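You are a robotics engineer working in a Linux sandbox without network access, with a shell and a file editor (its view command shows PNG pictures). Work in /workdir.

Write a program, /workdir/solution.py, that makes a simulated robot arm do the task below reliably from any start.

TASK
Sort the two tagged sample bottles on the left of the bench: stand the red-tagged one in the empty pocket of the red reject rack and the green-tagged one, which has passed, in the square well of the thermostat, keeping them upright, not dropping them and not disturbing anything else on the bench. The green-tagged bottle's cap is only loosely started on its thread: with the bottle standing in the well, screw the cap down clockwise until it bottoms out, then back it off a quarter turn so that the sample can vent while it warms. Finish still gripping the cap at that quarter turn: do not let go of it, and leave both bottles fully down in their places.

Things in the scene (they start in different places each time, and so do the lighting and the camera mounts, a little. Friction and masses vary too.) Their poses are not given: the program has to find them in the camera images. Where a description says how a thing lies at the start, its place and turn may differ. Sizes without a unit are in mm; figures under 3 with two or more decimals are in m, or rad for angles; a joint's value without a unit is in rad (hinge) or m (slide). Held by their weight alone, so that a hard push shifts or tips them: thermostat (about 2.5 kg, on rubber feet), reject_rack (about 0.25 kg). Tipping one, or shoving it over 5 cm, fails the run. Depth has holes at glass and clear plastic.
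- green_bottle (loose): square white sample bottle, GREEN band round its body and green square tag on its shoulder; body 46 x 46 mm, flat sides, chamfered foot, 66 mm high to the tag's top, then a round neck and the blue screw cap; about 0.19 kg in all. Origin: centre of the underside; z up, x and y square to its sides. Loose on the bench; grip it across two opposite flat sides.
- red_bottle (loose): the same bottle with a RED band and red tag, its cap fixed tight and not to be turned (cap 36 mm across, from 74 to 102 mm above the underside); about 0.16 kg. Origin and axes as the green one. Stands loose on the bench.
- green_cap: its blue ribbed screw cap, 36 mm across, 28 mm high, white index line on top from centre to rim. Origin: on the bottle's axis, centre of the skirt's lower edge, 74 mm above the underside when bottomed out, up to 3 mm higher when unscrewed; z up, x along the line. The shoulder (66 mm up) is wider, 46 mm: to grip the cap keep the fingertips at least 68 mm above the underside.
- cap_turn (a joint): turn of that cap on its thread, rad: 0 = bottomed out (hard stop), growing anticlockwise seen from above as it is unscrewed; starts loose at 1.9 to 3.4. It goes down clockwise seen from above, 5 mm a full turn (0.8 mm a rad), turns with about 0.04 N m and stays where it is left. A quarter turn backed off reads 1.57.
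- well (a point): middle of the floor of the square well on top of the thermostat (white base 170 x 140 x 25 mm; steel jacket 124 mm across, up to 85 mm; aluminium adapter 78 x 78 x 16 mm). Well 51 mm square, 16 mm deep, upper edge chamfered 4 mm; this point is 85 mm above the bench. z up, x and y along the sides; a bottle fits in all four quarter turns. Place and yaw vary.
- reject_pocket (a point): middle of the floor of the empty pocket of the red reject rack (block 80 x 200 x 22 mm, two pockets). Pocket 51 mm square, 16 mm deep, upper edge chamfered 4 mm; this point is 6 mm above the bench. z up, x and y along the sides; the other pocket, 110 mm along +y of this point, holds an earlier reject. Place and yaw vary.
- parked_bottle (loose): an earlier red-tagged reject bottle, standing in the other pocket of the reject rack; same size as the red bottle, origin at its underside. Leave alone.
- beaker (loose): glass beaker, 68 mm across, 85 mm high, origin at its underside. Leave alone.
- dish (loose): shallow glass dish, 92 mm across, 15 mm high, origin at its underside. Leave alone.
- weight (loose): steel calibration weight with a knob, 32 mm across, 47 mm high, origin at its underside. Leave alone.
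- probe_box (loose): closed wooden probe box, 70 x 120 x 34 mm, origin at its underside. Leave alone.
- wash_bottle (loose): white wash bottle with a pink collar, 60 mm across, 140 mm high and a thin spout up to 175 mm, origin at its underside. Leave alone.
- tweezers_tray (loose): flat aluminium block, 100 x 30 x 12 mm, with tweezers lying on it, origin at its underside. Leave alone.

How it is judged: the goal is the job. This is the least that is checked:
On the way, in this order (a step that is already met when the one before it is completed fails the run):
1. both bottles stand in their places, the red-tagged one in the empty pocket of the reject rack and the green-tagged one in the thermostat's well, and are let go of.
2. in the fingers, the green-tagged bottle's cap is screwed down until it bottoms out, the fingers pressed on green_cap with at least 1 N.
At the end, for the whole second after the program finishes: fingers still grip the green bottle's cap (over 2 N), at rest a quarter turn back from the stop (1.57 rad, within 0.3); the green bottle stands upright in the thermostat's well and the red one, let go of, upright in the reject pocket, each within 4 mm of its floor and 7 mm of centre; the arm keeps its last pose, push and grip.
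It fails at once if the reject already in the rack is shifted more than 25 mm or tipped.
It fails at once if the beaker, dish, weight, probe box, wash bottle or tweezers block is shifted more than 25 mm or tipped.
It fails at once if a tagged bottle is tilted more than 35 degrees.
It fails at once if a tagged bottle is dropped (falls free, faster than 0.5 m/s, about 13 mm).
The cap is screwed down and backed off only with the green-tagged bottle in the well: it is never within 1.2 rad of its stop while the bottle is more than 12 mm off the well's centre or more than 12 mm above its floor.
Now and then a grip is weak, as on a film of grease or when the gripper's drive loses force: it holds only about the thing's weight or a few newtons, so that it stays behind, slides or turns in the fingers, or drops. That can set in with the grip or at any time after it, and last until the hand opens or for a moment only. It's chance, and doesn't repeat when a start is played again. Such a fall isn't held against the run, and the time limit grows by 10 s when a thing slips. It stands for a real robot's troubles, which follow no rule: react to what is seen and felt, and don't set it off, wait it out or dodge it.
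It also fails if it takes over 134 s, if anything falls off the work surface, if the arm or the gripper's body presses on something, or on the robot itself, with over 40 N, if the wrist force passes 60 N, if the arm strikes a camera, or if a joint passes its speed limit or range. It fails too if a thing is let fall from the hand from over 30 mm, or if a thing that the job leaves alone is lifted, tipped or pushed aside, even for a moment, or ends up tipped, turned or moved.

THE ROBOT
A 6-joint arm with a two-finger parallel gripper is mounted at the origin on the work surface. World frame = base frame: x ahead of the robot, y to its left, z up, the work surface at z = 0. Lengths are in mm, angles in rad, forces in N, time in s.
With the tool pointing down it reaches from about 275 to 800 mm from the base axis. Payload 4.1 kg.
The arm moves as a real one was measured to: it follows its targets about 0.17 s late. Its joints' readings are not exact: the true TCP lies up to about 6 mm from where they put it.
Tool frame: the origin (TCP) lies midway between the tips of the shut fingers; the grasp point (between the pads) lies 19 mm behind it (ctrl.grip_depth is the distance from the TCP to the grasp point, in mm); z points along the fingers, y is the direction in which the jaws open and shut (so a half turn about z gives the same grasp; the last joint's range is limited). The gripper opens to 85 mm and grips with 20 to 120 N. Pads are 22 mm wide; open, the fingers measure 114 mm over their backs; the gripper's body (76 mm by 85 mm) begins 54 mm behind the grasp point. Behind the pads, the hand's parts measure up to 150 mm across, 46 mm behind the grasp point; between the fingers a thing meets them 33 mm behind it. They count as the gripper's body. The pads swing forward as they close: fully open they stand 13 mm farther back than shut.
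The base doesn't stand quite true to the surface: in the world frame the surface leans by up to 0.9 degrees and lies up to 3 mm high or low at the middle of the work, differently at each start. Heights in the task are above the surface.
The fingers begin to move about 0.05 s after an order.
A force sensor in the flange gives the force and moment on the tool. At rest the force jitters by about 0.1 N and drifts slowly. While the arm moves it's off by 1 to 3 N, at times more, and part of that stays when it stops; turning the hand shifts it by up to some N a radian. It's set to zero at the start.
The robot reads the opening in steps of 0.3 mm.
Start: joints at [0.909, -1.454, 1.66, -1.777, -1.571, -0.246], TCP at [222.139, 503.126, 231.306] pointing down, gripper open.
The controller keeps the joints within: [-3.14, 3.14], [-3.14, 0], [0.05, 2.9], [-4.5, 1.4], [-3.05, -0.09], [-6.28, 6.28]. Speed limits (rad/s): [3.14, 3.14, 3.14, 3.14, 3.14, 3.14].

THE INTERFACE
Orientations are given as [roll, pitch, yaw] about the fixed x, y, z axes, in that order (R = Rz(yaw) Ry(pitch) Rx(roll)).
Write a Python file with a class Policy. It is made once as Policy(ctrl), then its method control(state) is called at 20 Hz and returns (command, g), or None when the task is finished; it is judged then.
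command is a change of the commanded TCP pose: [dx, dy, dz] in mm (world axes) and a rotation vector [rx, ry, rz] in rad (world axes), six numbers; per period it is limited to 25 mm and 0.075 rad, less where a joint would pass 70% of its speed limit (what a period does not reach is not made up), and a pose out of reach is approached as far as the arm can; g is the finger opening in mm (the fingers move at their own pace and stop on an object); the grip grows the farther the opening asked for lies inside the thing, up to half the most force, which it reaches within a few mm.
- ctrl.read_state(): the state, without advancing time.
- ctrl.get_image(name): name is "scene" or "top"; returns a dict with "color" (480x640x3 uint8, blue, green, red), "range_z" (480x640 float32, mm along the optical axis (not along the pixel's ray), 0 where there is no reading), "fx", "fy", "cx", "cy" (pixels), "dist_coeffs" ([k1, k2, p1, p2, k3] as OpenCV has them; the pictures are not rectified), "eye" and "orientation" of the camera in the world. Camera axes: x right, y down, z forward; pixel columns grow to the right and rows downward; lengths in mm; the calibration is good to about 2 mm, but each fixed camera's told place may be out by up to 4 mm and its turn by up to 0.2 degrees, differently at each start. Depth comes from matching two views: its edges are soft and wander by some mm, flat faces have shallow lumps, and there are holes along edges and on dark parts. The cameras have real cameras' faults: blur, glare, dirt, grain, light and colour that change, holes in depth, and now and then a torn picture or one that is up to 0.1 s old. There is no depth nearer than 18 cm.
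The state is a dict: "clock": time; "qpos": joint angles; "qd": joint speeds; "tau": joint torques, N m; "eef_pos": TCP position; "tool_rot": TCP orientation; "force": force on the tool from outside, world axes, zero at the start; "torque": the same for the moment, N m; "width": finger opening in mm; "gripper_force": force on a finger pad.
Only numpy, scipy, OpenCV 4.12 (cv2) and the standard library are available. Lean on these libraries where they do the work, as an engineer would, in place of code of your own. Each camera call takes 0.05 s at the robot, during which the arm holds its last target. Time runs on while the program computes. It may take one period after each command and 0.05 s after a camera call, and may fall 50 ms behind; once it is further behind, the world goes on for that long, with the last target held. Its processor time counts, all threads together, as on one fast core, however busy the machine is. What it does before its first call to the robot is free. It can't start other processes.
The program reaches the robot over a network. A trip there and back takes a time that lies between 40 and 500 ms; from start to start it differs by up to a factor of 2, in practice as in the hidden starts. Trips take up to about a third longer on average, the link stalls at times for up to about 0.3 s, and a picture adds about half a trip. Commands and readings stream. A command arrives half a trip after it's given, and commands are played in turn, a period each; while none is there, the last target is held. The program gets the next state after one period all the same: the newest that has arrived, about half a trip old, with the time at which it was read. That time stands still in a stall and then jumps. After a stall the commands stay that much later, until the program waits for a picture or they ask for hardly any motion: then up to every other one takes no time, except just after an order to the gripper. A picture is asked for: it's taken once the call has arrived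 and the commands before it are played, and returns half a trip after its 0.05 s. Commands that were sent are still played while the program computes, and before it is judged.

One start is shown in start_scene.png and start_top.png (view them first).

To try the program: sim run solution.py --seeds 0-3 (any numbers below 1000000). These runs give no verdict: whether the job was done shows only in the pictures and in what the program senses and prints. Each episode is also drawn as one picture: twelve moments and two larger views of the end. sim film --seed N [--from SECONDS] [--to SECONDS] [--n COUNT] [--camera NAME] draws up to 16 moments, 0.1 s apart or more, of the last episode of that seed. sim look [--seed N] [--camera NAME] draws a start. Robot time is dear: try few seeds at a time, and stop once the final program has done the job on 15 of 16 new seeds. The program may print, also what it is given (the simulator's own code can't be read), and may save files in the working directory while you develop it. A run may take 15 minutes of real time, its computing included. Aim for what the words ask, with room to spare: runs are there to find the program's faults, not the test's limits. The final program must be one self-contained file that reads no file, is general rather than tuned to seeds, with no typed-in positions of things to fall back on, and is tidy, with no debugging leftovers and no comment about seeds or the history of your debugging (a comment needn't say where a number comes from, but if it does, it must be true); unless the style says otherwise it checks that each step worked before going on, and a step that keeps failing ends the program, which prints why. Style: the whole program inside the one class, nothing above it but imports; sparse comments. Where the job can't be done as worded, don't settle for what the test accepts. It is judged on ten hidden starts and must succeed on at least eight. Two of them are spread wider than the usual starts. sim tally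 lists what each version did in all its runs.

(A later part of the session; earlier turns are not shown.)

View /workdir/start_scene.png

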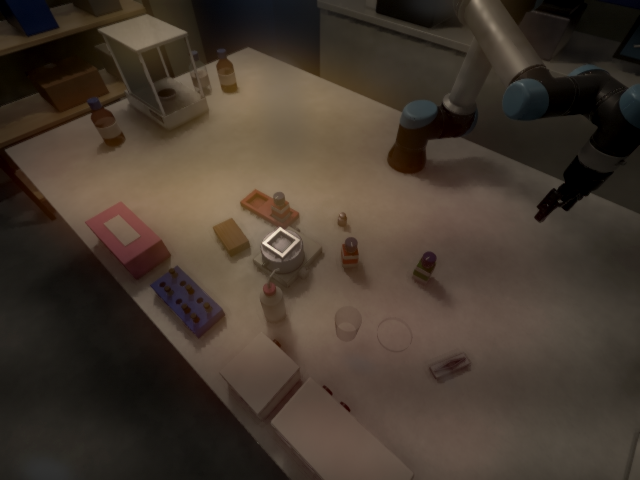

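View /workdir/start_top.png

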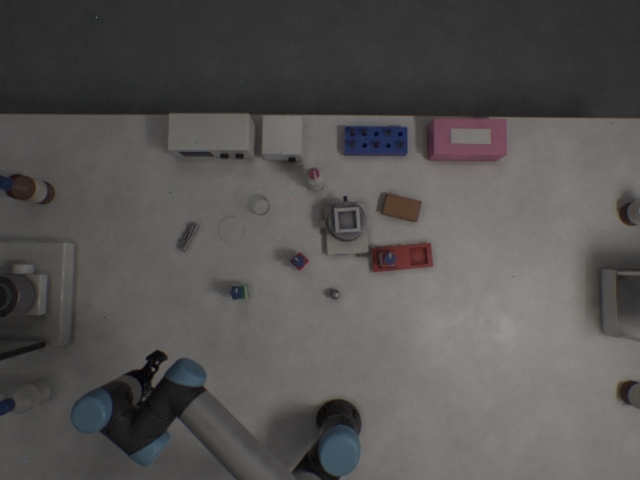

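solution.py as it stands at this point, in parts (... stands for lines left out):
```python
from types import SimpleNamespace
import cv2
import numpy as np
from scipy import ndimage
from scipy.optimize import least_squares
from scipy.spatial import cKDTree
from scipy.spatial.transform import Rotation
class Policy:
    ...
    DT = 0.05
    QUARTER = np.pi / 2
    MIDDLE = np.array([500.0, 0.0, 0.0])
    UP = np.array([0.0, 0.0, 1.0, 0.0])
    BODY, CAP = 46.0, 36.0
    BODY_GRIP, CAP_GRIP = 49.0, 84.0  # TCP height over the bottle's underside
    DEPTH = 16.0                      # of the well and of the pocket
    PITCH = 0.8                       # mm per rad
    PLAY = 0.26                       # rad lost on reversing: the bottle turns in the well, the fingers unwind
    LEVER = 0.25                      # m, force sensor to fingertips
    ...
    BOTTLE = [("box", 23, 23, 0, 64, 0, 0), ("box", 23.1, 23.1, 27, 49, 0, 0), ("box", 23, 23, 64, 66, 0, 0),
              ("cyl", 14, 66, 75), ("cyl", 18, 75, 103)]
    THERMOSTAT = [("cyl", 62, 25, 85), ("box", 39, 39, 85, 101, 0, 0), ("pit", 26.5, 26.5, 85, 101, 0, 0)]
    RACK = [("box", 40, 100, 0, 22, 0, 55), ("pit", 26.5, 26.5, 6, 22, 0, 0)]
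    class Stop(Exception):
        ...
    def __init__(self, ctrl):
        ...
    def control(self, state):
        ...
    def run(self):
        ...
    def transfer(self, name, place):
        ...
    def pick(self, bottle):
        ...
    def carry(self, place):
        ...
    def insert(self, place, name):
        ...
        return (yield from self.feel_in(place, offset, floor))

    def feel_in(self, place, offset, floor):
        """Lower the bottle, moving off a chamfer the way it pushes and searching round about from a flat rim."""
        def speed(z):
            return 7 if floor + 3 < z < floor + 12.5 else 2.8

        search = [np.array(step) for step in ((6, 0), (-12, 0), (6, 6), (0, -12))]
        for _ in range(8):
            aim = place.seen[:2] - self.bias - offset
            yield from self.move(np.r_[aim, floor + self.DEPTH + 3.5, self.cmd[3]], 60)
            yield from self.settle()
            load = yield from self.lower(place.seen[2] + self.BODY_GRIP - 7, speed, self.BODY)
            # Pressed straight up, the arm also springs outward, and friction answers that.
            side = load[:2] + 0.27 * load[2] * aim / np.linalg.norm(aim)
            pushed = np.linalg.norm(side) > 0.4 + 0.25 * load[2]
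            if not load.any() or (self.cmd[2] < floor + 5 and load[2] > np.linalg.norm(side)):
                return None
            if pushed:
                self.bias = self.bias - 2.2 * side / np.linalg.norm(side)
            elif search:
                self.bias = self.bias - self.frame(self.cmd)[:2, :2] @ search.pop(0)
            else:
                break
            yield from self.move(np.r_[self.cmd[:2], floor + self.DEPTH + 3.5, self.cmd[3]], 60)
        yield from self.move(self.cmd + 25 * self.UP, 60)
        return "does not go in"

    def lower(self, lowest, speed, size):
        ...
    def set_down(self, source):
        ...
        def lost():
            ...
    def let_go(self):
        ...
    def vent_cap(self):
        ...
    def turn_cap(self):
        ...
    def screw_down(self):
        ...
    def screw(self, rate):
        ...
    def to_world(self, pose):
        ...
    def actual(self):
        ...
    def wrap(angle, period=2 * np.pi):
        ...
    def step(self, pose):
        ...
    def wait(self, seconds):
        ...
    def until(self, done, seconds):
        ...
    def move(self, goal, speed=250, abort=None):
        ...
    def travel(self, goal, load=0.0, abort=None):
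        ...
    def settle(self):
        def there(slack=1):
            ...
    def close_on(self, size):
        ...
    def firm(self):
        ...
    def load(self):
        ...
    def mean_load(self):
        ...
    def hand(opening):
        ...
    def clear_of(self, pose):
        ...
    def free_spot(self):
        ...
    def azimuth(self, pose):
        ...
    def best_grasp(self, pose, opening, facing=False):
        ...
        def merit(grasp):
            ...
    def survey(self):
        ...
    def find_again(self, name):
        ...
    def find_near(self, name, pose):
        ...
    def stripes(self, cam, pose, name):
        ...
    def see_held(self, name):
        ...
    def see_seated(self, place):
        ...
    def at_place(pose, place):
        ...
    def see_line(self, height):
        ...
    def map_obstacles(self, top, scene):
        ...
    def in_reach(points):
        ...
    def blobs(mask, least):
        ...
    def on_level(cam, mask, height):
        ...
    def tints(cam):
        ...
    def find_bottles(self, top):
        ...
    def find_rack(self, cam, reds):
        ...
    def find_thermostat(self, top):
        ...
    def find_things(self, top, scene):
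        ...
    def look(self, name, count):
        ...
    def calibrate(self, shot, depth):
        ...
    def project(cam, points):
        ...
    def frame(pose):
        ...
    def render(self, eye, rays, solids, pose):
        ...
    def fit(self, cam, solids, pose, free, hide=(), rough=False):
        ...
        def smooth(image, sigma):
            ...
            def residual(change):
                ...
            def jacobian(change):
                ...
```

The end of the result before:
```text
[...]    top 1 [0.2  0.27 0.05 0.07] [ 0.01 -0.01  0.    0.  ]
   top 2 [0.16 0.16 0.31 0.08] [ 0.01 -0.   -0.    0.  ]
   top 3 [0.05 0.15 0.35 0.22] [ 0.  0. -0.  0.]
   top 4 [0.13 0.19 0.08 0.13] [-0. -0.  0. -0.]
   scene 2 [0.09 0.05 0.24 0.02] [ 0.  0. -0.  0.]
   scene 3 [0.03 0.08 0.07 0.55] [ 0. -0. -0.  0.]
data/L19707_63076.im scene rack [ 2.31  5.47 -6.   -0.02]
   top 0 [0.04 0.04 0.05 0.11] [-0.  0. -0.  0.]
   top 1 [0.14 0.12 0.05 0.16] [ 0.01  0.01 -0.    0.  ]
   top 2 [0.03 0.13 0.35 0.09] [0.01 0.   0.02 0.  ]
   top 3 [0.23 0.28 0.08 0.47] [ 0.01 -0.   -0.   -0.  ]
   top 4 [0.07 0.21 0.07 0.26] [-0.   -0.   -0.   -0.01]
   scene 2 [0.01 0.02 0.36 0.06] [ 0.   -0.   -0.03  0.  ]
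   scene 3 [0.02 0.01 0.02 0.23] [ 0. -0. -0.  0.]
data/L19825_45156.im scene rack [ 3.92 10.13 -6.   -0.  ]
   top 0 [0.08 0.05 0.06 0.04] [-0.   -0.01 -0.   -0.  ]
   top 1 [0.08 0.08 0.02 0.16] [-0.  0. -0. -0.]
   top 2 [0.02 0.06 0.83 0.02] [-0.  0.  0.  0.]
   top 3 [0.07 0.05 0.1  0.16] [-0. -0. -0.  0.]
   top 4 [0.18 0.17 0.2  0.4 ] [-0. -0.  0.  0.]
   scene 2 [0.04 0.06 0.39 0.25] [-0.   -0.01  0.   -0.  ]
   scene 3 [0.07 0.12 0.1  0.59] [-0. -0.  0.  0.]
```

```bash
cd /workdir; export OMP_NUM_THREADS=1 OPENBLAS_NUM_THREADS=1; cat > inj2.py <<'E'
    def feel_in(self, place, offset, floor):
        self.fl=floor; self.bias=self.bias+np.array(ERR[place is self.well])
        return (yield from Base.feel_in(self, place, offset, floor))
E
(cat solution.py devtail.py inj2.py; echo "ERR=[(5.,-1),(-3,12)]") > dev_a.py; (cat solution.py devtail.py inj2.py; echo "ERR=[(-11,0),(-4,-5)]") > dev_b.py; sim run dev_a.py --seeds 22; sim run dev_b.py --seeds 25; sim tally | tail -3
```

```text
seed 22: ran (145.97 s, 5.62 s of it while the program computed)
  peaks (forces smoothed over 0.04 s; joint_speed as a share of its limit): {'wrist_N': 20.48, 'joint_speed': 0.44}
  printed:
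    LOG L20135_17054
      held t=18.4 [ -4.4    8.23 -57.81   0.  ] [0.94, 0.94, 0.95] [0.04]
      lower t=25.6 -1.3 [-0.4  -0.2   4.03] gf 10 bias [0.6  7.23]
      seated t=27.9 [-4.18  0.57 -1.52 -0.06] 0.86
      held t=41.9 [ -3.44   7.5  -51.59   0.  ] [0.96, 0.96] []
      held t=48.5 [ -5.92   5.74 -52.15   0.  ] [0.96, 0.96] []
      lower t=52.0 15.3 [-0.89  0.11  4.21] gf 13 bias [-7.68 18.62]
      lower t=55.7 15.2 [-0.94  0.23  4.  ] gf 13 bias [-2.3 21.3]
      lower t=59.3 15.3 [-1.15  0.16  4.64] gf 13 bias [-13.05  15.95]
      lower t=62.9 15.3 [-1.3   0.32  4.33] gf 13 bias [-10.35  24.  ]
      lower t=66.5 15.2 [-0.96  0.14  4.01] gf 13 bias [-5.01 13.25]
      lower t=77.3 -87.3 [-0.9   0.02  5.2 ] gf 14 bias [-5.01 13.25]
    green bottle: does not go in
      held t=91.0 [ -7.34  12.62 -51.32   0.  ] [0.95, 0.95] []
      held t=97.2 [ -1.3   -0.22 -54.69   0.  ] [0.93, 0.93] []
      lower t=100.2 16.7 [-0.85  0.34  4.5 ] gf 12 bias [-7.32 18.2 ]
      lower t=103.3 16.7 [-0.93  0.37  4.6 ] gf 12 bias [-9.99 23.57]
      lower t=106.8 15.6 [-1.13  1.81  2.76] gf 12 bias [-4.65 12.83]
      lower t=110.8 13.2 [-1.15  2.03  2.23] gf 12 bias [-4.16 10.68]
      lower t=115.5 11.1 [1.9  0.75 1.08] gf 11 bias [-3.57  8.56]
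      lower t=122.1 0.8 [-1.6   1.22  3.4 ] gf 12 bias [-5.66  7.87]
      seated t=124.5 [-0.78  0.24 -0.98  0.02] 0.93
      screwed t=138.4 2.5045899766435333 [698.81 -68.64 166.7   -0.79]
    cap: seen 1.70 rad off its stop
seed 22 drawn, picture: /workdir/pics/film_37_22.png
1 run
seed 25: stopped at 134.01 s: out of time (134.01 s, 4.58 s of it while the program computed)
  peaks (forces smoothed over 0.04 s; joint_speed as a share of its limit): {'wrist_N': 23.59, 'joint_speed': 0.42}
  printed:
    LOG L20296_7689
      held t=16.9 [ -2.24   0.86 -46.84   0.  ] [0.88, 0.88] []
      lower t=19.7 16.9 [-0.93  0.85  4.32] gf 16 bias [-13.24   0.86]
      lower t=22.4 16.8 [-1.18  1.12  5.23] gf 16 bias [-12.57  -5.1 ]
      lower t=25.1 17.0 [-1.28  1.11  5.92] gf 16 bias [-13.9    6.82]
      lower t=29.4 12.0 [-1.88  1.15  4.99] gf 16 bias [-7.28  1.52]
      lower t=32.2 17.0 [-1.18  1.1   5.48] gf 16 bias [-19.2   0.2]
      lower t=42.4 -4.2 [-1.14  0.65  5.49] gf 16 bias [-19.2   0.2]
    red bottle: does not go in
      held t=52.8 [ -2.87   1.54 -48.94   0.  ] [0.88, 0.89] []
      lower t=56.1 15.2 [-0.58  0.54  4.1 ] gf 16 bias [-13.87   1.54]
      lower t=59.4 15.1 [-0.43  0.38  4.09] gf 16 bias [-13.21  -4.43]
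      lower t=62.7 15.2 [-0.94  0.76  4.06] gf 16 bias [-14.54   7.5 ]
      lower t=69.8 -0.9 [-2.15  1.52  5.65] gf 16 bias [-7.91  2.2 ]
      seated t=72.0 [ 4.88 -1.06 -0.37  0.02] 0.78
      held t=82.3 [ -2.88   2.17 -51.11   0.  ] [0.95, 0.95] []
      held t=88.3 [ -3.35  -1.86 -50.6    0.  ] [0.94, 0.94] []
      lower t=92.5 12.7 [-0.62 -2.19  3.15] gf 15 bias [-7.11 -4.84]
      lower t=96.8 11.5 [-2.48  0.31  5.28] gf 15 bias [-7.33 -2.66]
      lower t=100.9 13.1 [0.21 1.99 3.08] gf 15 bias [-6.45  3.28]
      lower t=104.9 12.6 [-2.   0.2  3.2] gf 15 bias [-7.49  1.34]
      lower t=107.8 16.7 [-1.39  0.02  4.52] gf 15 bias [ -9.25 -10.53]
      lower t=110.8 16.9 [-1.24  0.3   4.22] gf 15 bias [-14.3   -3.72]
      lower t=115.0 12.7 [-0.58 -2.18  2.86] gf 15 bias [-2.43 -5.48]
      lower t=121.5 0.8 [-1.22  0.26  4.88] gf 15 bias [-2.62 -3.29]
      seated t=123.5 [-1.25  1.78 -0.59  0.01] 0.92
      screwed t=132.7 2.2257296487751623 [653.24 -38.22 166.98   2.2 ]
seed 25 drawn, picture: /workdir/pics/film_38_25.png
1 run
version 11, dev_a.py: 1 runs, on seeds 22; peak wrist force 20 N, highest fall 0 mm, largest shift of a thing to be left alone 1 mm
version 12, dev_b.py: 1 runs, on seeds 25; peak wrist force 24 N, highest fall 0 mm, largest shift of a thing to be left alone 1 mm
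The program as it stands hasn't run.
```

```bash
cd /workdir; cat > edit10.py <<'E'
s=open('solution.py').read()
a=s.index("        search = [np.array(step)");b=s.index("        yield from self.move(self.cmd + 25 * self.UP, 60)")
s=s[:a]+'''        aim, above = place.seen[:2] - self.bias - offset, floor + self.DEPTH + 3.5
        search = [self.frame(self.cmd)[:2, :2] @ step for step in ((7, 0), (-7, 0), (0, 7), (0, -7))]
        shift = np.zeros(2)
        for _ in range(9):
            yield from self.move(np.r_[aim + shift, above, self.cmd[3]], 60)
            yield from self.settle()
            load = yield from self.lower(place.seen[2] + self.BODY_GRIP - 7, speed, self.BODY)
            # Pressed straight up, the arm also springs outward, and friction answers that.
            side = load[:2] + 0.23 * load[2] * aim / np.linalg.norm(aim)
            push = np.linalg.norm(side)
            if not load.any() or (self.cmd[2] < floor + 5 and load[2] > push):
                self.bias = self.bias - shift
                return None
            yield from self.move(np.r_[self.cmd[:2], above, self.cmd[3]], 60)
            if push > 0.2 + 0.1 * load[2]:
                shift = shift + 2.8 * side / push
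            elif search:
                shift = search.pop(0)
            else:
                break
'''+s[b:]
open('solution.py','w').write(s)
E
python3 edit10.py; cat solution.py | head -520; awk 'length>120' solution.py
```

```bash
cd /workdir; (cat solution.py devtail.py inj2.py; echo "ERR=[(-10,0),(-4,-5)]") > dev_b.py; sim run dev_b.py --seeds 25; tail -n +521 solution.py | head -130
```

```text
from types import SimpleNamespace

import cv2
import numpy as np
from scipy import ndimage
from scipy.optimize import least_squares
from scipy.spatial import cKDTree
from scipy.spatial.transform import Rotation


class Policy:
    """Poses are [x, y, z, yaw] in the bench frame: the world frame laid onto the measured surface."""

    DT = 0.05
    QUARTER = np.pi / 2
    MIDDLE = np.array([500.0, 0.0, 0.0])
    UP = np.array([0.0, 0.0, 1.0, 0.0])
    BODY, CAP = 46.0, 36.0
    BODY_GRIP, CAP_GRIP = 49.0, 84.0  # TCP height over the bottle's underside
    DEPTH = 16.0                      # of the well and of the pocket
    PITCH = 0.8                       # mm per rad
    PLAY = 0.26                       # rad lost on reversing: the bottle turns in the well, the fingers unwind
    LEVER = 0.25                      # m, force sensor to fingertips

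    # Solids: ("box", half x, half y, z0, z1, x, y), ("cyl", radius, z0, z1), and "pit",
    # a box cut out of what comes before it.
    BOTTLE = [("box", 23, 23, 0, 64, 0, 0), ("box", 23.1, 23.1, 27, 49, 0, 0), ("box", 23, 23, 64, 66, 0, 0),
              ("cyl", 14, 66, 75), ("cyl", 18, 75, 103)]
    THERMOSTAT = [("cyl", 62, 25, 85), ("box", 39, 39, 85, 101, 0, 0), ("pit", 26.5, 26.5, 85, 101, 0, 0)]
    RACK = [("box", 40, 100, 0, 22, 0, 55), ("pit", 26.5, 26.5, 6, 22, 0, 0)]

    class Stop(Exception):
        pass

    def __init__(self, ctrl):
        self.ctrl = ctrl
        self.cams = {}
        self.opening = 85.0
        self.bias = np.zeros(2)  # scene camera's xy minus the arm's
        self.job = self.run()

    def control(self, state):
        self.state = state
        try:
            return next(self.job, None)
        except self.Stop as why:
            print("stopped:", why)
            return None

    # ---- the job ----

    def run(self):
        self.survey()
        yield from self.transfer("red", self.pocket)
        yield from self.transfer("green", self.well)
        yield from self.vent_cap()

    def transfer(self, name, place):
        for _ in range(5):
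            last = self.bottles[name].pose
            trouble = yield from self.pick(self.bottles[name])
            if not trouble:
                trouble = (yield from self.carry(place)) or (yield from self.insert(place, name))
                if trouble:
                    last = yield from self.set_down(last)
            yield from self.let_go()
            if not trouble and self.see_seated(place):
                self.obstacles = np.r_[self.obstacles, place.pose[None, :3] + [0, 0, 105]]
                return
            print(f"{name} bottle: {trouble or 'not seen standing in its place'}")
            if not (trouble and self.find_near(name, last)):
                yield from self.travel(self.home)
                yield from self.settle()
                self.find_again(name)
            if self.at_place(self.bottles[name].seen, place):
                return
        raise self.Stop(f"the {name} bottle could not be put in its place")

    def pick(self, bottle):
        self.opening = 78.0
        grasp = self.best_grasp(bottle.pose, self.opening)
        yield from self.travel(grasp + 75 * self.UP)
        yield from self.move(grasp, 90)
        yield from self.settle()
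        self.obstacles = self.clear_of(bottle.pose)
        yield from self.close_on(self.BODY)
        self.opening = self.CAP - 10  # so that a sliding bottle is caught by its cap
        if not (yield from self.until(self.firm, 1.6)):
            return "no firm grip"

    def carry(self, place):
        hover = self.best_grasp(place.pose, 62, facing=True) + (self.DEPTH + 24) * self.UP
        hover[:2] = place.seen[:2] - self.bias
        while not (yield from self.travel(hover, self.BODY_GRIP + 10, lambda: not self.firm())):
            yield from self.settle()
            yield from self.wait(0.1)
            if not self.firm():
                return "the grip gave way"
        yield from self.settle()

    def insert(self, place, name):
        """Line the bottle up with its place as the scene camera sees both, then lower it in by touch."""
        seen = yield from self.see_held(name)
        offset = np.zeros(2)
        if seen is not None:
            self.bias = seen[:2] - self.cmd[:2]
            if place is self.well and self.firm():
                # A second look, half a turn on, tells the bottle's offset along the pads from the camera's.
                yaw = self.cmd[3] + (np.pi if self.cmd[3] < 2 else -np.pi)
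                yield from self.move(np.r_[place.seen[:2] - self.bias, self.cmd[2], yaw])
                yield from self.settle()
                seen = yield from self.see_held(name)
                if seen is not None:
                    half, along = (seen[:2] - self.cmd[:2] - self.bias) / 2, self.frame(self.cmd)[:2, 0]
                    self.bias, offset = self.bias + half, along * (half @ along)
        if seen is None:
            slid_in = self.state["width"] < self.BODY - 4 and self.see_seated(place)
            return None if slid_in else "not seen upright in the hand"
        floor = self.cmd[2] + place.seen[2] - seen[2]
        return (yield from self.feel_in(place, offset, floor))

    def feel_in(self, place, offset, floor):
        """Lower the bottle, moving off a chamfer the way it pushes and searching round about from a flat rim."""
        def speed(z):
            return 7 if floor + 3 < z < floor + 12.5 else 2.8

        aim, above = place.seen[:2] - self.bias - offset, floor + self.DEPTH + 3.5
        search = [self.frame(self.cmd)[:2, :2] @ step for step in ((7, 0), (-7, 0), (0, 7), (0, -7))]
        shift = np.zeros(2)
        for _ in range(9):
            yield from self.move(np.r_[aim + shift, above, self.cmd[3]], 60)
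            yield from self.settle()
            load = yield from self.lower(place.seen[2] + self.BODY_GRIP - 7, speed, self.BODY)
            # Pressed straight up, the arm also springs outward, and friction answers that.
            side = load[:2] + 0.23 * load[2] * aim / np.linalg.norm(aim)
            push = np.linalg.norm(side)
            if not load.any() or (self.cmd[2] < floor + 5 and load[2] > push):
                self.bias = self.bias - shift
                return None
            yield from self.move(np.r_[self.cmd[:2], above, self.cmd[3]], 60)
            if push > 0.2 + 0.1 * load[2]:
                shift = shift + 2.8 * side / push
            elif search:
                shift = search.pop(0)
            else:
                break
        yield from self.move(self.cmd + 25 * self.UP, 60)
        return "does not go in"

    def lower(self, lowest, speed, size):
        """Go down until something is felt and stop there; return the load, which is zero if nothing was."""
        rest = yield from self.mean_load()
        while self.cmd[2] > lowest and self.state["gripper_force"] > 0.5:
            load = self.load() - rest
            if load[2] > 4 or np.hypot(*load[:2]) > 2:
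                yield from self.step(np.r_[self.cmd[:2], self.actual()[2], self.cmd[3]])
                return load
            if self.state["gripper_force"] > 25:
                self.opening = size - 0.35  # a light grip softens the push on whatever the bottle meets
            yield from self.step(self.cmd - speed(self.cmd[2]) * self.DT * self.UP)
        return np.zeros(3)

    def set_down(self, source):
        """Stand whatever is still in the fingers where it came from, or on the nearest free bit of bench.

        Returns where the bottle is likely to be.
        """
        def lost():
            return self.state["gripper_force"] < 0.5

        yield from self.settle()
        width = self.state["width"]
        if width < self.CAP - 4 or lost():
            return source
        size, least, most = (self.BODY, 43, 70) if width > 41 else (self.CAP, 70, 107)
        self.opening = size - 2.5
        if np.linalg.norm(self.cmd[:2] - source[:2]) < 3:
            spot = source
            yield from self.move(np.r_[spot[:2], min(self.cmd[2], spot[2] + most), self.cmd[3]], 120, lost)
        else:
            spot = np.r_[self.free_spot(), 0, self.cmd[3]]
            yield from self.travel(spot + most * self.UP, most, lost)
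        yield from self.settle()
        yield from self.lower(spot[2] + least, lambda z: 3.5, size)
        return spot

    def let_go(self):
        self.opening = 62.0
        if not (yield from self.until(lambda: self.state["width"] > 58, 3)):
            raise self.Stop("the fingers do not open")
        yield from self.move(self.cmd + np.clip(260 - self.cmd[2], 0, 115) * self.UP, 150)
        yield from self.settle()

    def vent_cap(self):
        for attempt in range(4):
            if attempt:
                yield from self.let_go()
                if not self.see_seated(self.well):
                    raise self.Stop("the green bottle is no longer seen standing in the well")
            trouble = yield from self.turn_cap()
            if not trouble:
                return
            print("cap:", trouble)
        raise self.Stop("the cap could not be set a quarter turn off its stop")

    def turn_cap(self):
        # At the stop the index line is square with the bottle's sides, so it hints at how loose the cap is.
        before, bottle_yaw = self.see_line(105.3)
        loose = 2.65 if before is None else 2.65 + self.wrap(before - bottle_yaw - 2.65, self.QUARTER)
        # The hand should end with its jaws across the line of sight, to show the line between them.
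        view, back = self.azimuth(self.well.pose), self.QUARTER + self.PLAY
        yaw = view - back + loose + 0.5
        yaw += np.pi * (self.cmd[3] > yaw + self.QUARTER and yaw < 2.3)
        grip = np.r_[self.well.seen[:2] - self.bias, self.well.seen[2] + self.CAP_GRIP, yaw]
        self.opening = 62.0
        yield from self.travel(grip + 45 * self.UP)
        yield from self.move(grip, 90)
        turned = yield from self.screw_down()
        askew = self.wrap(view - self.cmd[3] - back, np.pi)
        if turned is not None and abs(askew) > 0.55:
            self.opening = 54.0
            yield from self.until(lambda: self.state["width"] > 50, 2)
            yield from self.move(self.cmd + [0, 0, 1, askew + 0.45])
            if (yield from self.screw_down()) is None:
                turned = None
        if turned is None:
            return "the grip gave way or the stop was not felt"

        self.opening = self.CAP - 2
        weakest = np.inf
        for rate in [back / (50 * self.DT)] * 50 + [0] * 20:
            yield from self.screw(rate)
            weakest = min(weakest, self.state["gripper_force"])
        self.look("scene", 3)
        after, _ = self.see_line(104.3)
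        yield from self.wait(0.2)
        if abs(self.state["width"] - self.CAP) > 4 or self.state["gripper_force"] < 10:
            return "the grip is weak"
        if after is None or before is None:
            if weakest < 9:
                return "the grip gave way while backing off"
            print("cap: index line unclear; the quarter turn rests on the hand's own turn")
            return None
        at_stop = before - turned + self.PLAY / 2
        at_stop -= self.wrap(at_stop - self.well.seen[3], self.QUARTER)
        turn = self.wrap(after - at_stop - 0.06)
        print(f"cap: seen {turn:.2f} rad off its stop")
        if abs(turn - self.QUARTER) > 0.22:
            return "not at the quarter turn"

    def screw_down(self):
        """Grip the cap lightly, so that the pads slip rather than overtighten; return the turn to the stop."""
        yield from self.settle()
        self.rest = yield from self.mean_load()
        yield from self.close_on(self.CAP)
        self.opening = self.CAP - 0.9
        if not (yield from self.until(lambda: self.state["gripper_force"] > 11, 1.6)):
            return None
        start, torques = self.cmd[3], [self.state["torque"][2]] * 16
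        while start - self.cmd[3] < 4.4 and self.state["gripper_force"] > 8:
            yield from self.screw(-0.6)
            torques.append(self.state["torque"][2])
            running = np.median(torques[-18:-8])
            if min(torques[-2:]) > running + 0.16:
                turned = start - self.actual()[3]
                for _ in range(16):
                    yield from self.screw(0)
                if self.state["torque"][2] > running + 0.16:
                    return turned
        return None

    def screw(self, rate):
        """One period of turning along the thread, pressing down a little and giving way to any other push."""
        load = self.load() - self.rest - [0, 0, 3]
        excess = load - np.clip(load, [-0.8, -0.8, -3], [0.8, 0.8, 3])
        give = np.clip(excess * [0.15, 0.15, 0.04], -2, 2)
        yield from self.step(self.cmd + self.DT * np.r_[give + [0, 0, self.PITCH * rate], rate])

    # ---- motion and touch ----

    def to_world(self, pose):
        position = self.origin + self.tilt.apply(pose[:3] - self.MIDDLE)
        return position, self.tilt * Rotation.from_euler("xyz", [np.pi, 0, pose[3]])

    def actual(self):
        position = self.tilt.inv().apply(self.state["eef_pos"] - self.origin) + self.MIDDLE
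        return np.r_[position, self.cmd[3] + self.wrap(self.state["tool_rot"][2] - self.cmd[3])]

    @staticmethod
    def wrap(angle, period=2 * np.pi):
        return (angle + period / 2) % period - period / 2

    def step(self, pose):
        position, turn = self.to_world(pose)
        command = np.r_[position - self.sent[0], (turn * self.sent[1].inv()).as_rotvec()]
        self.cmd, self.sent = np.array(pose), (position, turn)
        yield command, self.opening

    def wait(self, seconds):
        for _ in range(round(seconds / self.DT)):
            yield from self.step(self.cmd)

    def until(self, done, seconds):
        for _ in range(round(seconds / self.DT)):
            yield from self.step(self.cmd)
            if done():
                return True
        return False

    def move(self, goal, speed=250, abort=None):
        start, way = self.cmd, goal - self.cmd
        length = np.linalg.norm(way[:3])
        swing = abs(way[3]) + np.linalg.norm(way[:2]) / 450  # bounds the last joint's turn
        seconds = max(length / speed, abs(way[3]) / 0.9, swing / 1.15, np.sqrt(length / 250))
        for s in np.linspace(0, 1, int(seconds / self.DT) + 2)[1:]:
            if abort and abort():
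                return False
            yield from self.step(start + way * s * s * (3 - 2 * s))
        return True

    def travel(self, goal, load=0.0, abort=None):
        """Up, across and down, clearing what stands on the way; load is what hangs below the TCP."""
        way = goal[:2] - self.cmd[:2]
        along = np.clip((self.obstacles[:, :2] - self.cmd[:2]) @ way / (way @ way + 1e-6), 0, 1)
        aside = np.linalg.norm(self.obstacles[:, :2] - self.cmd[:2] - along[:, None] * way, axis=1)
        tops = self.obstacles[:, 2]
        height = max(goal[2], tops[aside < 60].max(initial=0) + load + 20, tops[aside < 95].max(initial=0) + 15)
        up = np.r_[self.cmd[:2], max(height, self.cmd[2]), self.cmd[3]]
        for pose, speed in ((up, 150), (np.r_[goal[:2], height, goal[3]], 250), (goal, 150)):
            if not (yield from self.move(pose, speed, abort)):
                return False
        return True

    def settle(self):
        def there(slack=1):
            return np.all(abs(self.actual() - self.cmd) < slack * np.array([0.5, 0.5, 0.5, 0.01]))

        if not (yield from self.until(there, 2.5)) and not there(6):
            raise self.Stop("the arm does not reach its target")

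    def close_on(self, size):
        while self.opening > size + 1.5:
            self.opening -= 3 if self.opening > size + 18 else 1.5
            yield from self.step(self.cmd)

    def firm(self):
        return abs(self.state["width"] - self.BODY) < 4 and self.state["gripper_force"] > 35

    def load(self):
        """Force on the fingers. The sideways part comes from the moments, which drift far less."""
        mx, my, _ = self.state["torque"]
        return np.array([-my / self.LEVER, mx / self.LEVER, self.state["force"][2]])

    def mean_load(self):
        readings = []
        for _ in range(5):
            yield from self.step(self.cmd)
            readings.append(self.load())
        return np.mean(readings, axis=0)

    # ---- room for the hand ----

    @staticmethod
    def hand(opening):
        """Boxes round the fingers, their links and the gripper's body, from the TCP up."""
        half = opening / 2
        pads = [("box", 13, 5, 0, 35, 0, side * (half + 5)) for side in (-1, 1)]
        links = [("box", 18, 18, 28, 110, 0, side * (half + 14)) for side in (-1, 1)]
        return pads + links + [("box", 40, 45, 70, 250, 0, 0)]

    def clear_of(self, pose):
        return self.obstacles[np.linalg.norm(self.obstacles[:, :2] - pose[:2], axis=1) > 42]

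    def free_spot(self):
        steps = np.arange(-300, 301, 15)
        spots = self.cmd[:2] + np.stack(np.meshgrid(steps, steps), -1).reshape(-1, 2)
        radius = np.linalg.norm(spots, axis=1)
        spots = spots[(spots[:, 0] > 250) & (radius > 330) & (radius < 700)]
        room = cKDTree(self.obstacles[:, :2]).query(spots)[0]
        return spots[np.argmin(np.linalg.norm(spots - self.cmd[:2], axis=1) - 20 * np.minimum(room, 75))]

    def azimuth(self, pose):
        dx, dy = self.cams["scene"].eye[:2] - pose[:2]
        return np.arctan2(dy, dx)

    def best_grasp(self, pose, opening, facing=False):
        others = self.clear_of(pose)
        others = others[np.linalg.norm(others[:, :2] - pose[:2], axis=1) < 160]
        view = self.azimuth(pose)

        def merit(grasp):
            local = (others - grasp[:3]) @ self.frame(grasp)
            room = 25.0
            for _, hx, hy, z0, z1, x, y in self.hand(opening):
                gap = np.maximum(abs(local - [x, y, (z0 + z1) / 2]) - [hx, hy, (z1 - z0) / 2], 0)
                room = np.linalg.norm(gap, axis=1).min(initial=room)
            return room - 2 * abs(grasp[3] - self.cmd[3]) + 6 * facing * abs(np.cos(grasp[3] - view))

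        yaws = self.wrap(pose[3] + self.QUARTER * np.arange(4))
        return max((np.r_[pose[:2], pose[2] + self.BODY_GRIP, yaw] for yaw in yaws), key=merit)

    # ---- finding things ----

    def survey(self):
        for _ in range(3):
            top, scene = self.look("top", 3), self.look("scene", 3)
            found = self.find_things(top, scene)
            if found:
                break
        else:
            raise self.Stop("the bottles, the rack and the thermostat were not all found")
        plane = (top.plane + scene.plane) / 2
        self.tilt = Rotation.from_rotvec([plane[1], -plane[0], 0])
        self.origin = self.MIDDLE + [0, 0, plane[2]]
        self.sent = self.state["eef_pos"], Rotation.from_euler("xyz", self.state["tool_rot"])
        self.cmd = np.r_[0, 0, 0, self.state["tool_rot"][2]]
        self.cmd = self.home = self.actual()
        self.map_obstacles(top, scene)

        a, b = np.zeros((2, len(found), 4))  # poses as the top and the scene camera have them
        scores = np.zeros((2, len(found)))
        for i, (solids, guess) in enumerate(found):
            rack = solids is self.RACK
            a[i], scores[0, i] = self.fit(top, solids, guess, [0, 1, 3], [(self.BOTTLE, a[2])] * rack)
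            start = a[i] + np.r_[np.median((b - a)[:i, :2], axis=0) if i else [0, 0], 0, 0]
            b[i], scores[1, i] = self.fit(scene, solids, start, [0, 1, 3], [(self.BOTTLE, b[2])] * rack, rough=True)
        if scores.max(0).min() < 0.6:
            raise self.Stop("one of the things is not seen clearly by either camera")

        # Lay the top camera's findings onto the scene camera's, then trust each as far as it fits its picture.
        doubt = (1.02 - scores) ** 2
        za, zb = a[:, :2] @ [1, 1j], b[:, :2] @ [1, 1j]
        misfit = np.linalg.norm((b - a)[:, :2] - np.median((b - a)[:, :2], axis=0), axis=1)
        weight = 1 / (doubt.sum(0) + 0.02) / (1 + (misfit / 4) ** 4)
        ca, cb = np.average(za, weights=weight), np.average(zb, weights=weight)
        mapped = cb + (za - ca) * np.exp(1j * np.angle((za - ca).conj() @ (weight * (zb - cb))))
        share = doubt[0] / doubt.sum(0)
        share = np.where(abs(zb - mapped) > 5, share.round(), share)
        xy = mapped + share * (zb - mapped)
        yaw = a[:, 3] + share * self.wrap(b[:, 3] - a[:, 3], self.QUARTER)
        self.shift = np.array([(cb - ca).real, (cb - ca).imag])
        self.bias = self.shift / 2
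        red, green, self.parked, self.well, self.pocket = (
            SimpleNamespace(seen=seen, pose=seen - np.r_[self.bias, 0, 0])
            for seen in np.c_[xy.real, xy.imag, [0, 0, 6, 85, 6], yaw])
        self.bottles = {"red": red, "green": green}

    def find_again(self, name):
        for _ in range(2):
            top, scene = self.look("top", 3), self.look("scene", 2)
            for colour, upper in self.find_bottles(top):
                if colour == name and np.linalg.norm(upper[:2] - self.parked.pose[:2]) > 25:
                    if np.linalg.norm(upper[:2] - self.pocket.pose[:2]) < 20:
                        upper[2] = max(upper[2], self.pocket.pose[2])
                    free = [0, 1, 2, 3] if upper[2] else [0, 1, 3]
                    seen, score = self.fit(scene, self.BOTTLE, upper + np.r_[self.shift, 0, 0], free)
                    if score > 0.6:
                        self.bottles[name] = SimpleNamespace(seen=seen, pose=(upper + seen) / 2)
                        self.map_obstacles(top, scene)
                        return
        raise self.Stop(f"the {name} bottle is not seen standing anywhere")

    def find_near(self, name, pose):
        """Look for a bottle where it was left, without moving the arm out of the top camera's way."""
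        cam = self.look("scene", 2)
        seen, score = self.fit(cam, self.BOTTLE, pose + np.r_[self.bias, 0, 0], [0, 1, 3], rough=True)
        if score < 0.85 or self.stripes(cam, seen, name)[1] < 1.2 or np.linalg.norm(seen[:2] - pose[:2]) > 20:
            return False
        self.bottles[name] = SimpleNamespace(seen=seen, pose=seen - np.r_[self.bias, 0, 0])
        return True

    def stripes(self, cam, pose, name):
        """The tag colour's excess where the band should be over the white parts, and the same over its scatter."""
        R = self.frame(pose)
        toward = (cam.eye - pose[:3]) @ R
        across, heights = np.meshgrid(np.linspace(-14, 14, 5), [33, 38, 43, 12, 20, 56])
        total = np.zeros(2)
        for axis in (0, 1):
            face = np.dstack([np.full(across.shape, 23 * np.sign(toward[axis])), across][::1 - 2 * axis] + [heights])
            uv = np.float32(self.project(cam, pose[:3] + face @ R.T)).reshape(6, 5, 2)
            b, g, r = cv2.split(cv2.remap(cam.color, uv, None, cv2.INTER_LINEAR))
            tint = (r - g if name == "red" else g - r) / (b + g + r + 0.15)
            total += abs(toward[axis]) * np.array([tint[:3].mean() - tint[3:].mean(), tint.std() + 1e-4])
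        return total[0] / abs(toward[:2]).sum(), total[0] / total[1]

    def see_held(self, name):
        """The held bottle's pose as the scene camera has it, or None."""
        hide = [(self.hand(self.BODY - 1), self.cmd[2])]
        expected = self.cmd + np.r_[self.bias, -self.BODY_GRIP, 0]
        for _ in range(2):
            cam = self.look("scene", 3)
            guesses = [expected + np.r_[aside * cam.R[:2, 0], -slid, 0]
                       for aside in (-7, 0, 7) for slid in range(-12, 28, 3)]
            pose = max(guesses, key=lambda guess: self.stripes(cam, guess, name)[0])
            for _ in range(2):
                pose, score = self.fit(cam, self.BOTTLE, pose, [0, 1, 2], hide)
            sound = score > 0.7 and self.stripes(cam, pose, name)[1] > 0.9
            if sound and pose[2] < expected[2] - 9:  # it has slid, and may have swung as well
                sound = abs(self.fit(cam, self.BOTTLE, np.r_[pose, 0], [0, 1, 2, 4], hide)[0][4]) < 0.18
            yield from self.wait(0.1)
            if abs(self.state["width"] - self.BODY) > 4:
                break
            if sound and np.linalg.norm((pose - expected)[:2]) < 22:
                # Seen between the fingers, a bottle appears a little too far left and too far off.
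                return pose + np.r_[cam.R @ [0.8, 0.3, -2.0], 0]
        return None

    def see_seated(self, place):
        for count in (2, 3):
            pose, score = self.fit(self.look("scene", count), self.BOTTLE, place.seen, [0, 1, 2, 3])
            if score > 0.5 and self.at_place(pose, place):
                return True
        return False

    @staticmethod
    def at_place(pose, place):
        return np.linalg.norm(pose[:2] - place.seen[:2]) < 7 and abs(pose[2] - place.seen[2]) < 5

    def see_line(self, height):
        """From the last scene view of the well: the index line's direction (None if unclear) and the bottle's yaw."""
        local = cv2.GaussianBlur(shares[::4, ::4] * bench, (0, 0), 5) / (cv2.GaussianBlur(bench, (0, 0), 5) + 1e-6)[..., None]
```

```text
seed 25: ran (96.92 s, 7.4 s of it while the program computed)
  peaks (forces smoothed over 0.04 s; joint_speed as a share of its limit): {'wrist_N': 22.65, 'joint_speed': 0.42}
  printed:
    LOG L20457_61173
      lower t=15.3 70.1 [-1.08 -0.26  4.93] gf 4 bias [ 0.64 -1.18]
    red bottle: the grip gave way
      held t=29.0 [ -3.24   1.36 -51.77   0.  ] [0.89, 0.9] []
      lower t=32.0 16.3 [-1.02  0.98  4.76] gf 14 bias [-13.24   1.36]
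      lower t=34.9 16.3 [-0.85  0.88  5.56] gf 14 bias [-13.24   1.36]
      lower t=37.9 16.4 [-0.89  1.23  6.08] gf 14 bias [-13.24   1.36]
      lower t=44.4 0.3 [-0.67  0.66  4.2 ] gf 14 bias [-13.24   1.36]
      seated t=46.5 [ 2.7  -2.36 -1.33  0.02] 0.79
      held t=57.1 [ -3.35   1.78 -51.48   0.  ] [0.95, 0.95] []
      held t=63.3 [ -3.32  -1.26 -50.52   0.  ] [0.94, 0.94] []
      lower t=67.8 12.4 [-0.61 -2.01  2.9 ] gf 15 bias [-7.33 -4.74]
      lower t=72.1 12.1 [-2.21  0.29  4.23] gf 15 bias [-7.33 -4.74]
      lower t=78.4 0.9 [-0.98  0.23  4.4 ] gf 15 bias [-7.33 -4.74]
      seated t=80.5 [ 0.79  0.76 -0.21  0.03] 0.93
      screwed t=89.9 2.250543611633223 [655.06 -39.61 166.91   2.09]
    cap: seen 1.54 rad off its stop
seed 25 drawn, picture: /workdir/pics/film_39_25.png
1 run
        cam = self.cams["scene"]
        pose, _ = self.fit(cam, self.BOTTLE, self.well.seen, [0, 1, 3])
        angles = np.linspace(0, 2 * np.pi, 120, endpoint=False)
        spokes = np.outer(np.exp(1j * angles), np.arange(3, 15))
        uv = self.project(cam, pose[:3] + np.dstack([spokes.real, spokes.imag, np.full(spokes.shape, height)]))
        white = cv2.remap(cam.color, np.float32(uv).reshape(120, -1, 2), None, cv2.INTER_CUBIC)[..., 1:].mean((1, 2))
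        white -= np.median(white)
        off = self.wrap(angles - angles[white.argmax()])
        if white.max() < max(0.08, 2 * white[abs(off) > 0.9].max()):
            return None, pose[3]
        return angles[white.argmax()] + np.average(off, weights=np.maximum(white - 0.6 * white.max(), 0)), pose[3]

    def map_obstacles(self, top, scene):
        solid = top.points[self.in_reach(top.points) & (top.points[..., 2] > 10) & (top.points[..., 2] < 205)]
        tall = scene.points[self.in_reach(scene.points) & (scene.points[..., 2] > 150) & (scene.points[..., 2] < 190)]
        # Glass leaves holes in the depth: broad ones for the beaker, a thin ring for the dish.
        holes = np.isnan(top.depth)
        glass = np.r_[self.on_level(top, ndimage.binary_opening(holes, np.ones((4, 4))), 85),
                      self.on_level(top, holes & (ndimage.uniform_filter(np.float32(holes), 5) > 0.15), 15)]
        self.obstacles = np.r_[solid, tall, glass[self.in_reach(glass)]]

    @staticmethod
    def in_reach(points):
        radius = np.hypot(points[..., 0], points[..., 1])
        return (points[..., 0] > 150) & (radius > 230) & (radius < 850)

    @staticmethod
    def blobs(mask, least):
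        labels, _ = ndimage.label(mask)
        return [labels == i for i in np.flatnonzero(np.bincount(labels.ravel()) >= least) if i]

    @staticmethod
    def on_level(cam, mask, height):
        rays = cam.rays[mask]
        return cam.eye + rays * ((height - cam.eye[2]) / rays[:, 2:])

    @staticmethod
    def tints(cam):
        """Blue, green and red shares of each pixel, less those of the bench round about."""
        color = cv2.GaussianBlur(cam.color, (0, 0), 0.7)
        shares = color / (color.sum(-1, keepdims=True) + 0.15)
        bench = np.float32(abs(cam.points[::4, ::4, 2:]) < 4)
        local = cv2.GaussianBlur(shares[::4, ::4] * bench, (0, 0), 5) / (cv2.GaussianBlur(bench, (0, 0), 5) + 1e-6)[..., None]
        return cv2.split(shares - cv2.resize(local, shares.shape[1::-1]))

    def find_bottles(self, top):
        b, g, r = self.tints(top)
        z = top.points[..., 2]
        filled = np.where(np.isnan(z), cv2.medianBlur(np.float32(np.nan_to_num(z)), 5), z).astype(np.float32)
        rise = cv2.morphologyEx(filled, cv2.MORPH_TOPHAT, np.ones((23, 23)))
        bottles = []
        for peak in self.blobs(self.in_reach(top.points) & (z < 220) & (rise > 72), 25):
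            cap = peak & (z > np.percentile(z[peak], 90) - 14)
            base = np.percentile(z[cap], 70) - 103
            base = base if base > 11 else 0
            xy = self.on_level(top, cap, base + 100).mean(0)[:2]
            body = ndimage.binary_dilation(cap, iterations=7) & (z > base + 35)
            blue = np.median((b - r)[cap])
            tag = body & ~cap & (b - r < blue / 2)
            if peak.sum() > 400 or tag.sum() < 10 or blue < 0.012:
                continue
            q = (top.points[body & (z > base + 52)][:, :2] - xy) @ [1, 1j]
            yaw = np.angle(-np.sum(q ** 4 / (abs(q) ** 3 + 1))) / 4
            pose, score = self.fit(top, self.BOTTLE, np.r_[xy, base, yaw], [0, 1, 2, 3] if base else [0, 1, 3])
            bottles.append((score, "red" if (r - g)[tag].mean() > 0.12 * blue else "green", pose))
        return [(colour, pose) for score, colour, pose in sorted(bottles, key=lambda found: -found[0]) if score > 0.5]

    def find_rack(self, cam, reds):
        """Return the empty pocket's pose and the bottle parked in the other one."""
        b, g, r = self.tints(cam)
        low = self.in_reach(cam.eye - cam.rays * cam.eye[2] / cam.rays[..., 2:]) & ~(cam.points[..., 2] > 34)
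        redness = (r - np.maximum(g, b)) * (low & (g - b < 0.5 * (r - g)))
        masks = (ndimage.binary_closing(redness > level) for level in (0.13, 0.07, 0.035, 0.018, 0.2))
        for part in (blob for mask in masks for blob in self.blobs(mask, 400)):
            centre, size, turn = cv2.minAreaRect(np.float32(self.on_level(cam, part, 22)[:, :2]))
            parked = min(reds, key=lambda pose: np.linalg.norm(pose[:2] - centre))
            if abs(min(size) - 80) < 20 and abs(max(size) - 200) < 25 and np.linalg.norm(parked[:2] - centre) < 70:
                yaw = np.radians(turn) + self.QUARTER * (size[0] > size[1])
                yaw += np.pi * (self.frame([0, 0, 0, yaw])[:2, 1] @ (parked[:2] - centre) < 0)
                return np.r_[centre - 55 * self.frame([0, 0, 0, yaw])[:2, 1], 0, yaw], parked
        return None

    def find_thermostat(self, top):
        z = top.points[..., 2]
        high = ndimage.binary_fill_holes(self.in_reach(top.points) & (z > 68) & (z < 115))
        disc = cv2.getStructuringElement(cv2.MORPH_ELLIPSE, (21, 21))
        best, pose = 6, None
        for part in self.blobs(cv2.morphologyEx(np.uint8(high), cv2.MORPH_OPEN, disc), 500):
            xy = self.on_level(top, part, 85).mean(0)[:2]
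            points = top.points[part & np.isfinite(z)]
            for yaw in np.linspace(0, self.QUARTER, 30, endpoint=False):
                out = abs((points[:, :2] - xy) @ self.frame([0, 0, 0, yaw])[:2, :2]).max(1)
                rim, low = (out > 27) & (out < 38), (out < 22) | (out > 42)
                rise = points[rim, 2].mean() - points[low, 2].mean() if rim.any() else 0
                if rise > best:
                    best, pose = rise, np.r_[xy, 0, yaw]
        return pose

    def find_things(self, top, scene):
        """Rough poses of the red, green and parked bottles, the thermostat and the rack, or None."""
        bottles = self.find_bottles(top)
        reds, greens = ([pose for colour, pose in bottles if colour == name] for name in ("red", "green"))
        if len(reds) < 2 or not greens:
            return None
        rack, thermostat = self.find_rack(top, reds) or self.find_rack(scene, reds), self.find_thermostat(top)
        if rack is None or thermostat is None:
            return None
        rack, parked = rack
        red = next(pose for pose in reds if pose is not parked)
        return [(self.BOTTLE, red * [1, 1, 0, 1]), (self.BOTTLE, greens[0] * [1, 1, 0, 1]),
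                (self.BOTTLE, np.r_[parked[:2], 6, rack[3]]), (self.THERMOSTAT, thermostat), (self.RACK, rack)]

    # ---- cameras ----

    def look(self, name, count):
        """Merge some pictures into one view, with colours relative to the bench's."""
        shots = [self.ctrl.get_image(name) for _ in range(count)]
        colors = np.array([shot["color"] for shot in shots], np.float32)
        colors /= colors[:, ::8, ::8].mean((1, 2, 3), keepdims=True) + 1e-6
        depths = np.array([shot["range_z"] for shot in shots])
        valid = (depths > 0).sum(0, keepdims=True)
        depths = np.sort(np.where(depths > 0, depths, np.nan), axis=0)
        depth = sum(np.take_along_axis(depths, i, 0)[0] for i in (np.maximum(valid - 1, 0) // 2, valid // 2)) / 2
        cam = SimpleNamespace(**vars(self.cams.get(name) or self.calibrate(shots[0], depth)))
        cam.depth = depth * cam.gain
        cam.points = cam.eye + cam.rays * cam.depth[..., None]
        cam.color = np.median(colors, axis=0)
        bench = self.in_reach(cam.points[::4, ::4]) & (abs(cam.points[::4, ::4, 2]) < 5)
        cam.color /= np.median(cam.color[::4, ::4][bench], axis=0)
        self.cams[name] = cam
```

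```bash
cd /workdir; cat > edit11.py <<'E'
s=open('solution.py').read()
def rep(a,b):
    global s
    assert a in s,a
    s=s.replace(a,b)
rep("# m, force sensor to fingertips","# m, moment at the sensor per sideways force on the fingers")
rep("        self.bias = np.zeros(2)  # scene camera's xy minus the arm's\n","")
rep("        self.bias = self.shift / 2\n","        self.bias = self.shift / 2  # the scene camera's xy less the arm's, refined with each held bottle\n")
rep('''        askew = self.wrap(view - self.cmd[3] - back, np.pi)
''','''        askew = self.wrap(view - self.cmd[3] - back, np.pi)
        askew -= np.pi * (self.cmd[3] + askew + back > self.MAX_YAW)
''')
rep("and yaw < 2.3)","and yaw + np.pi < self.MAX_YAW)")
rep("    LEVER =","    MAX_YAW = 5.4                     # keeps the last joint within its range\n    LEVER =")
rep("(np.pi if self.cmd[3] < 2 else -np.pi)","(np.pi if self.cmd[3] + np.pi < self.MAX_YAW else -np.pi)")
rep('''            return "the grip gave way or the stop was not felt"

        self.opening''','''            return "the grip gave way or the stop was not felt"
        return (yield from self.back_off(back, None if before is None else before - turned + self.PLAY / 2))

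    def back_off(self, back, at_stop):
        """Unscrew by back and check the result; at_stop is the index line's rough direction when bottomed out."""
        self.opening''')
rep("if after is None or before is None:","if after is None or at_stop is None:")
rep("        at_stop = before - turned + self.PLAY / 2\n","")
rep("turn = self.wrap(after - at_stop - 0.06)","turn = self.wrap(after - at_stop - 0.06)  # the bottle has come round a little with the cap")
rep('''        print(f"cap: seen {turn:.2f} rad off its stop")
        if abs(turn - self.QUARTER) > 0.22:
            return "not at the quarter turn"
''','''        if abs(turn - self.QUARTER) > 0.22:
            return f"seen {turn:.2f} rad off its stop instead of a quarter turn"
        print(f"done: the cap is seen {turn:.2f} rad off its stop")
''')
rep('''        local = cv2.GaussianBlur(shares[::4, ::4] * bench, (0, 0), 5) / (cv2.GaussianBlur(bench, (0, 0), 5) + 1e-6)[..., None]
''','''        local = cv2.GaussianBlur(shares[::4, ::4] * bench, (0, 0), 5)
        local /= cv2.GaussianBlur(bench, (0, 0), 5)[..., None] + 1e-6
''')
rep('''        red, green, self.parked''','''        # Each thing has its pose as the scene camera sees it, and the best guess at its pose for the arm.
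        red, green, self.parked''')
open('solution.py','w').write(s)
E
python3 edit11.py; python3 -c "import solution"; sim run solution.py --seeds 100-107
```

```text
seed 100: ran (73.34 s, 3.98 s of it while the program computed)
  peaks (forces smoothed over 0.04 s; joint_speed as a share of its limit): {'wrist_N': 14.39, 'joint_speed': 0.42}
  printed:
    done: the cap is seen 1.36 rad off its stop
seed 101: ran (74.73 s, 3.71 s of it while the program computed)
  peaks (forces smoothed over 0.04 s; joint_speed as a share of its limit): {'wrist_N': 18.63, 'joint_speed': 0.49}
  printed:
    done: the cap is seen 1.75 rad off its stop
seed 102: ran (74.46 s, 4.19 s of it while the program computed)
  peaks (forces smoothed over 0.04 s; joint_speed as a share of its limit): {'wrist_N': 15.76, 'joint_speed': 0.42}
  printed:
    done: the cap is seen 1.72 rad off its stop
seed 103: ran (74.55 s, 4.14 s of it while the program computed)
  peaks (forces smoothed over 0.04 s; joint_speed as a share of its limit): {'wrist_N': 18.74, 'joint_speed': 0.42}
  printed:
    done: the cap is seen 1.65 rad off its stop
seed 104: ran (73.4 s, 3.69 s of it while the program computed)
  peaks (forces smoothed over 0.04 s; joint_speed as a share of its limit): {'wrist_N': 15.1, 'joint_speed': 0.43}
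  printed:
    done: the cap is seen 1.72 rad off its stop
seed 105: ran (71.83 s, 4.17 s of it while the program computed)
  peaks (forces smoothed over 0.04 s; joint_speed as a share of its limit): {'wrist_N': 13.19, 'joint_speed': 0.42}
  printed:
    done: the cap is seen 1.50 rad off its stop
seed 106: ran (67.18 s, 4.12 s of it while the program computed)
  peaks (forces smoothed over 0.04 s; joint_speed as a share of its limit): {'wrist_N': 13.66, 'joint_speed': 0.42}
  printed:
    cap: index line unclear; the quarter turn rests on the hand's own turn
seed 107: ran (70.15 s, 3.97 s of it while the program computed)
  peaks (forces smoothed over 0.04 s; joint_speed as a share of its limit): {'wrist_N': 16.18, 'joint_speed': 0.42}
  printed:
    done: the cap is seen 1.57 rad off its stop
seed 100 drawn, picture: /workdir/pics/film_47_100.png
seed 101 drawn, picture: /workdir/pics/film_47_101.png
seed 102 drawn, picture: /workdir/pics/film_47_102.png
seed 103 drawn, picture: /workdir/pics/film_47_103.png
seed 104 drawn, picture: /workdir/pics/film_47_104.png
seed 105 drawn, picture: /workdir/pics/film_47_105.png
seed 106 drawn, picture: /workdir/pics/film_47_106.png
seed 107 drawn, picture: /workdir/pics/film_47_107.png
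8 run
```

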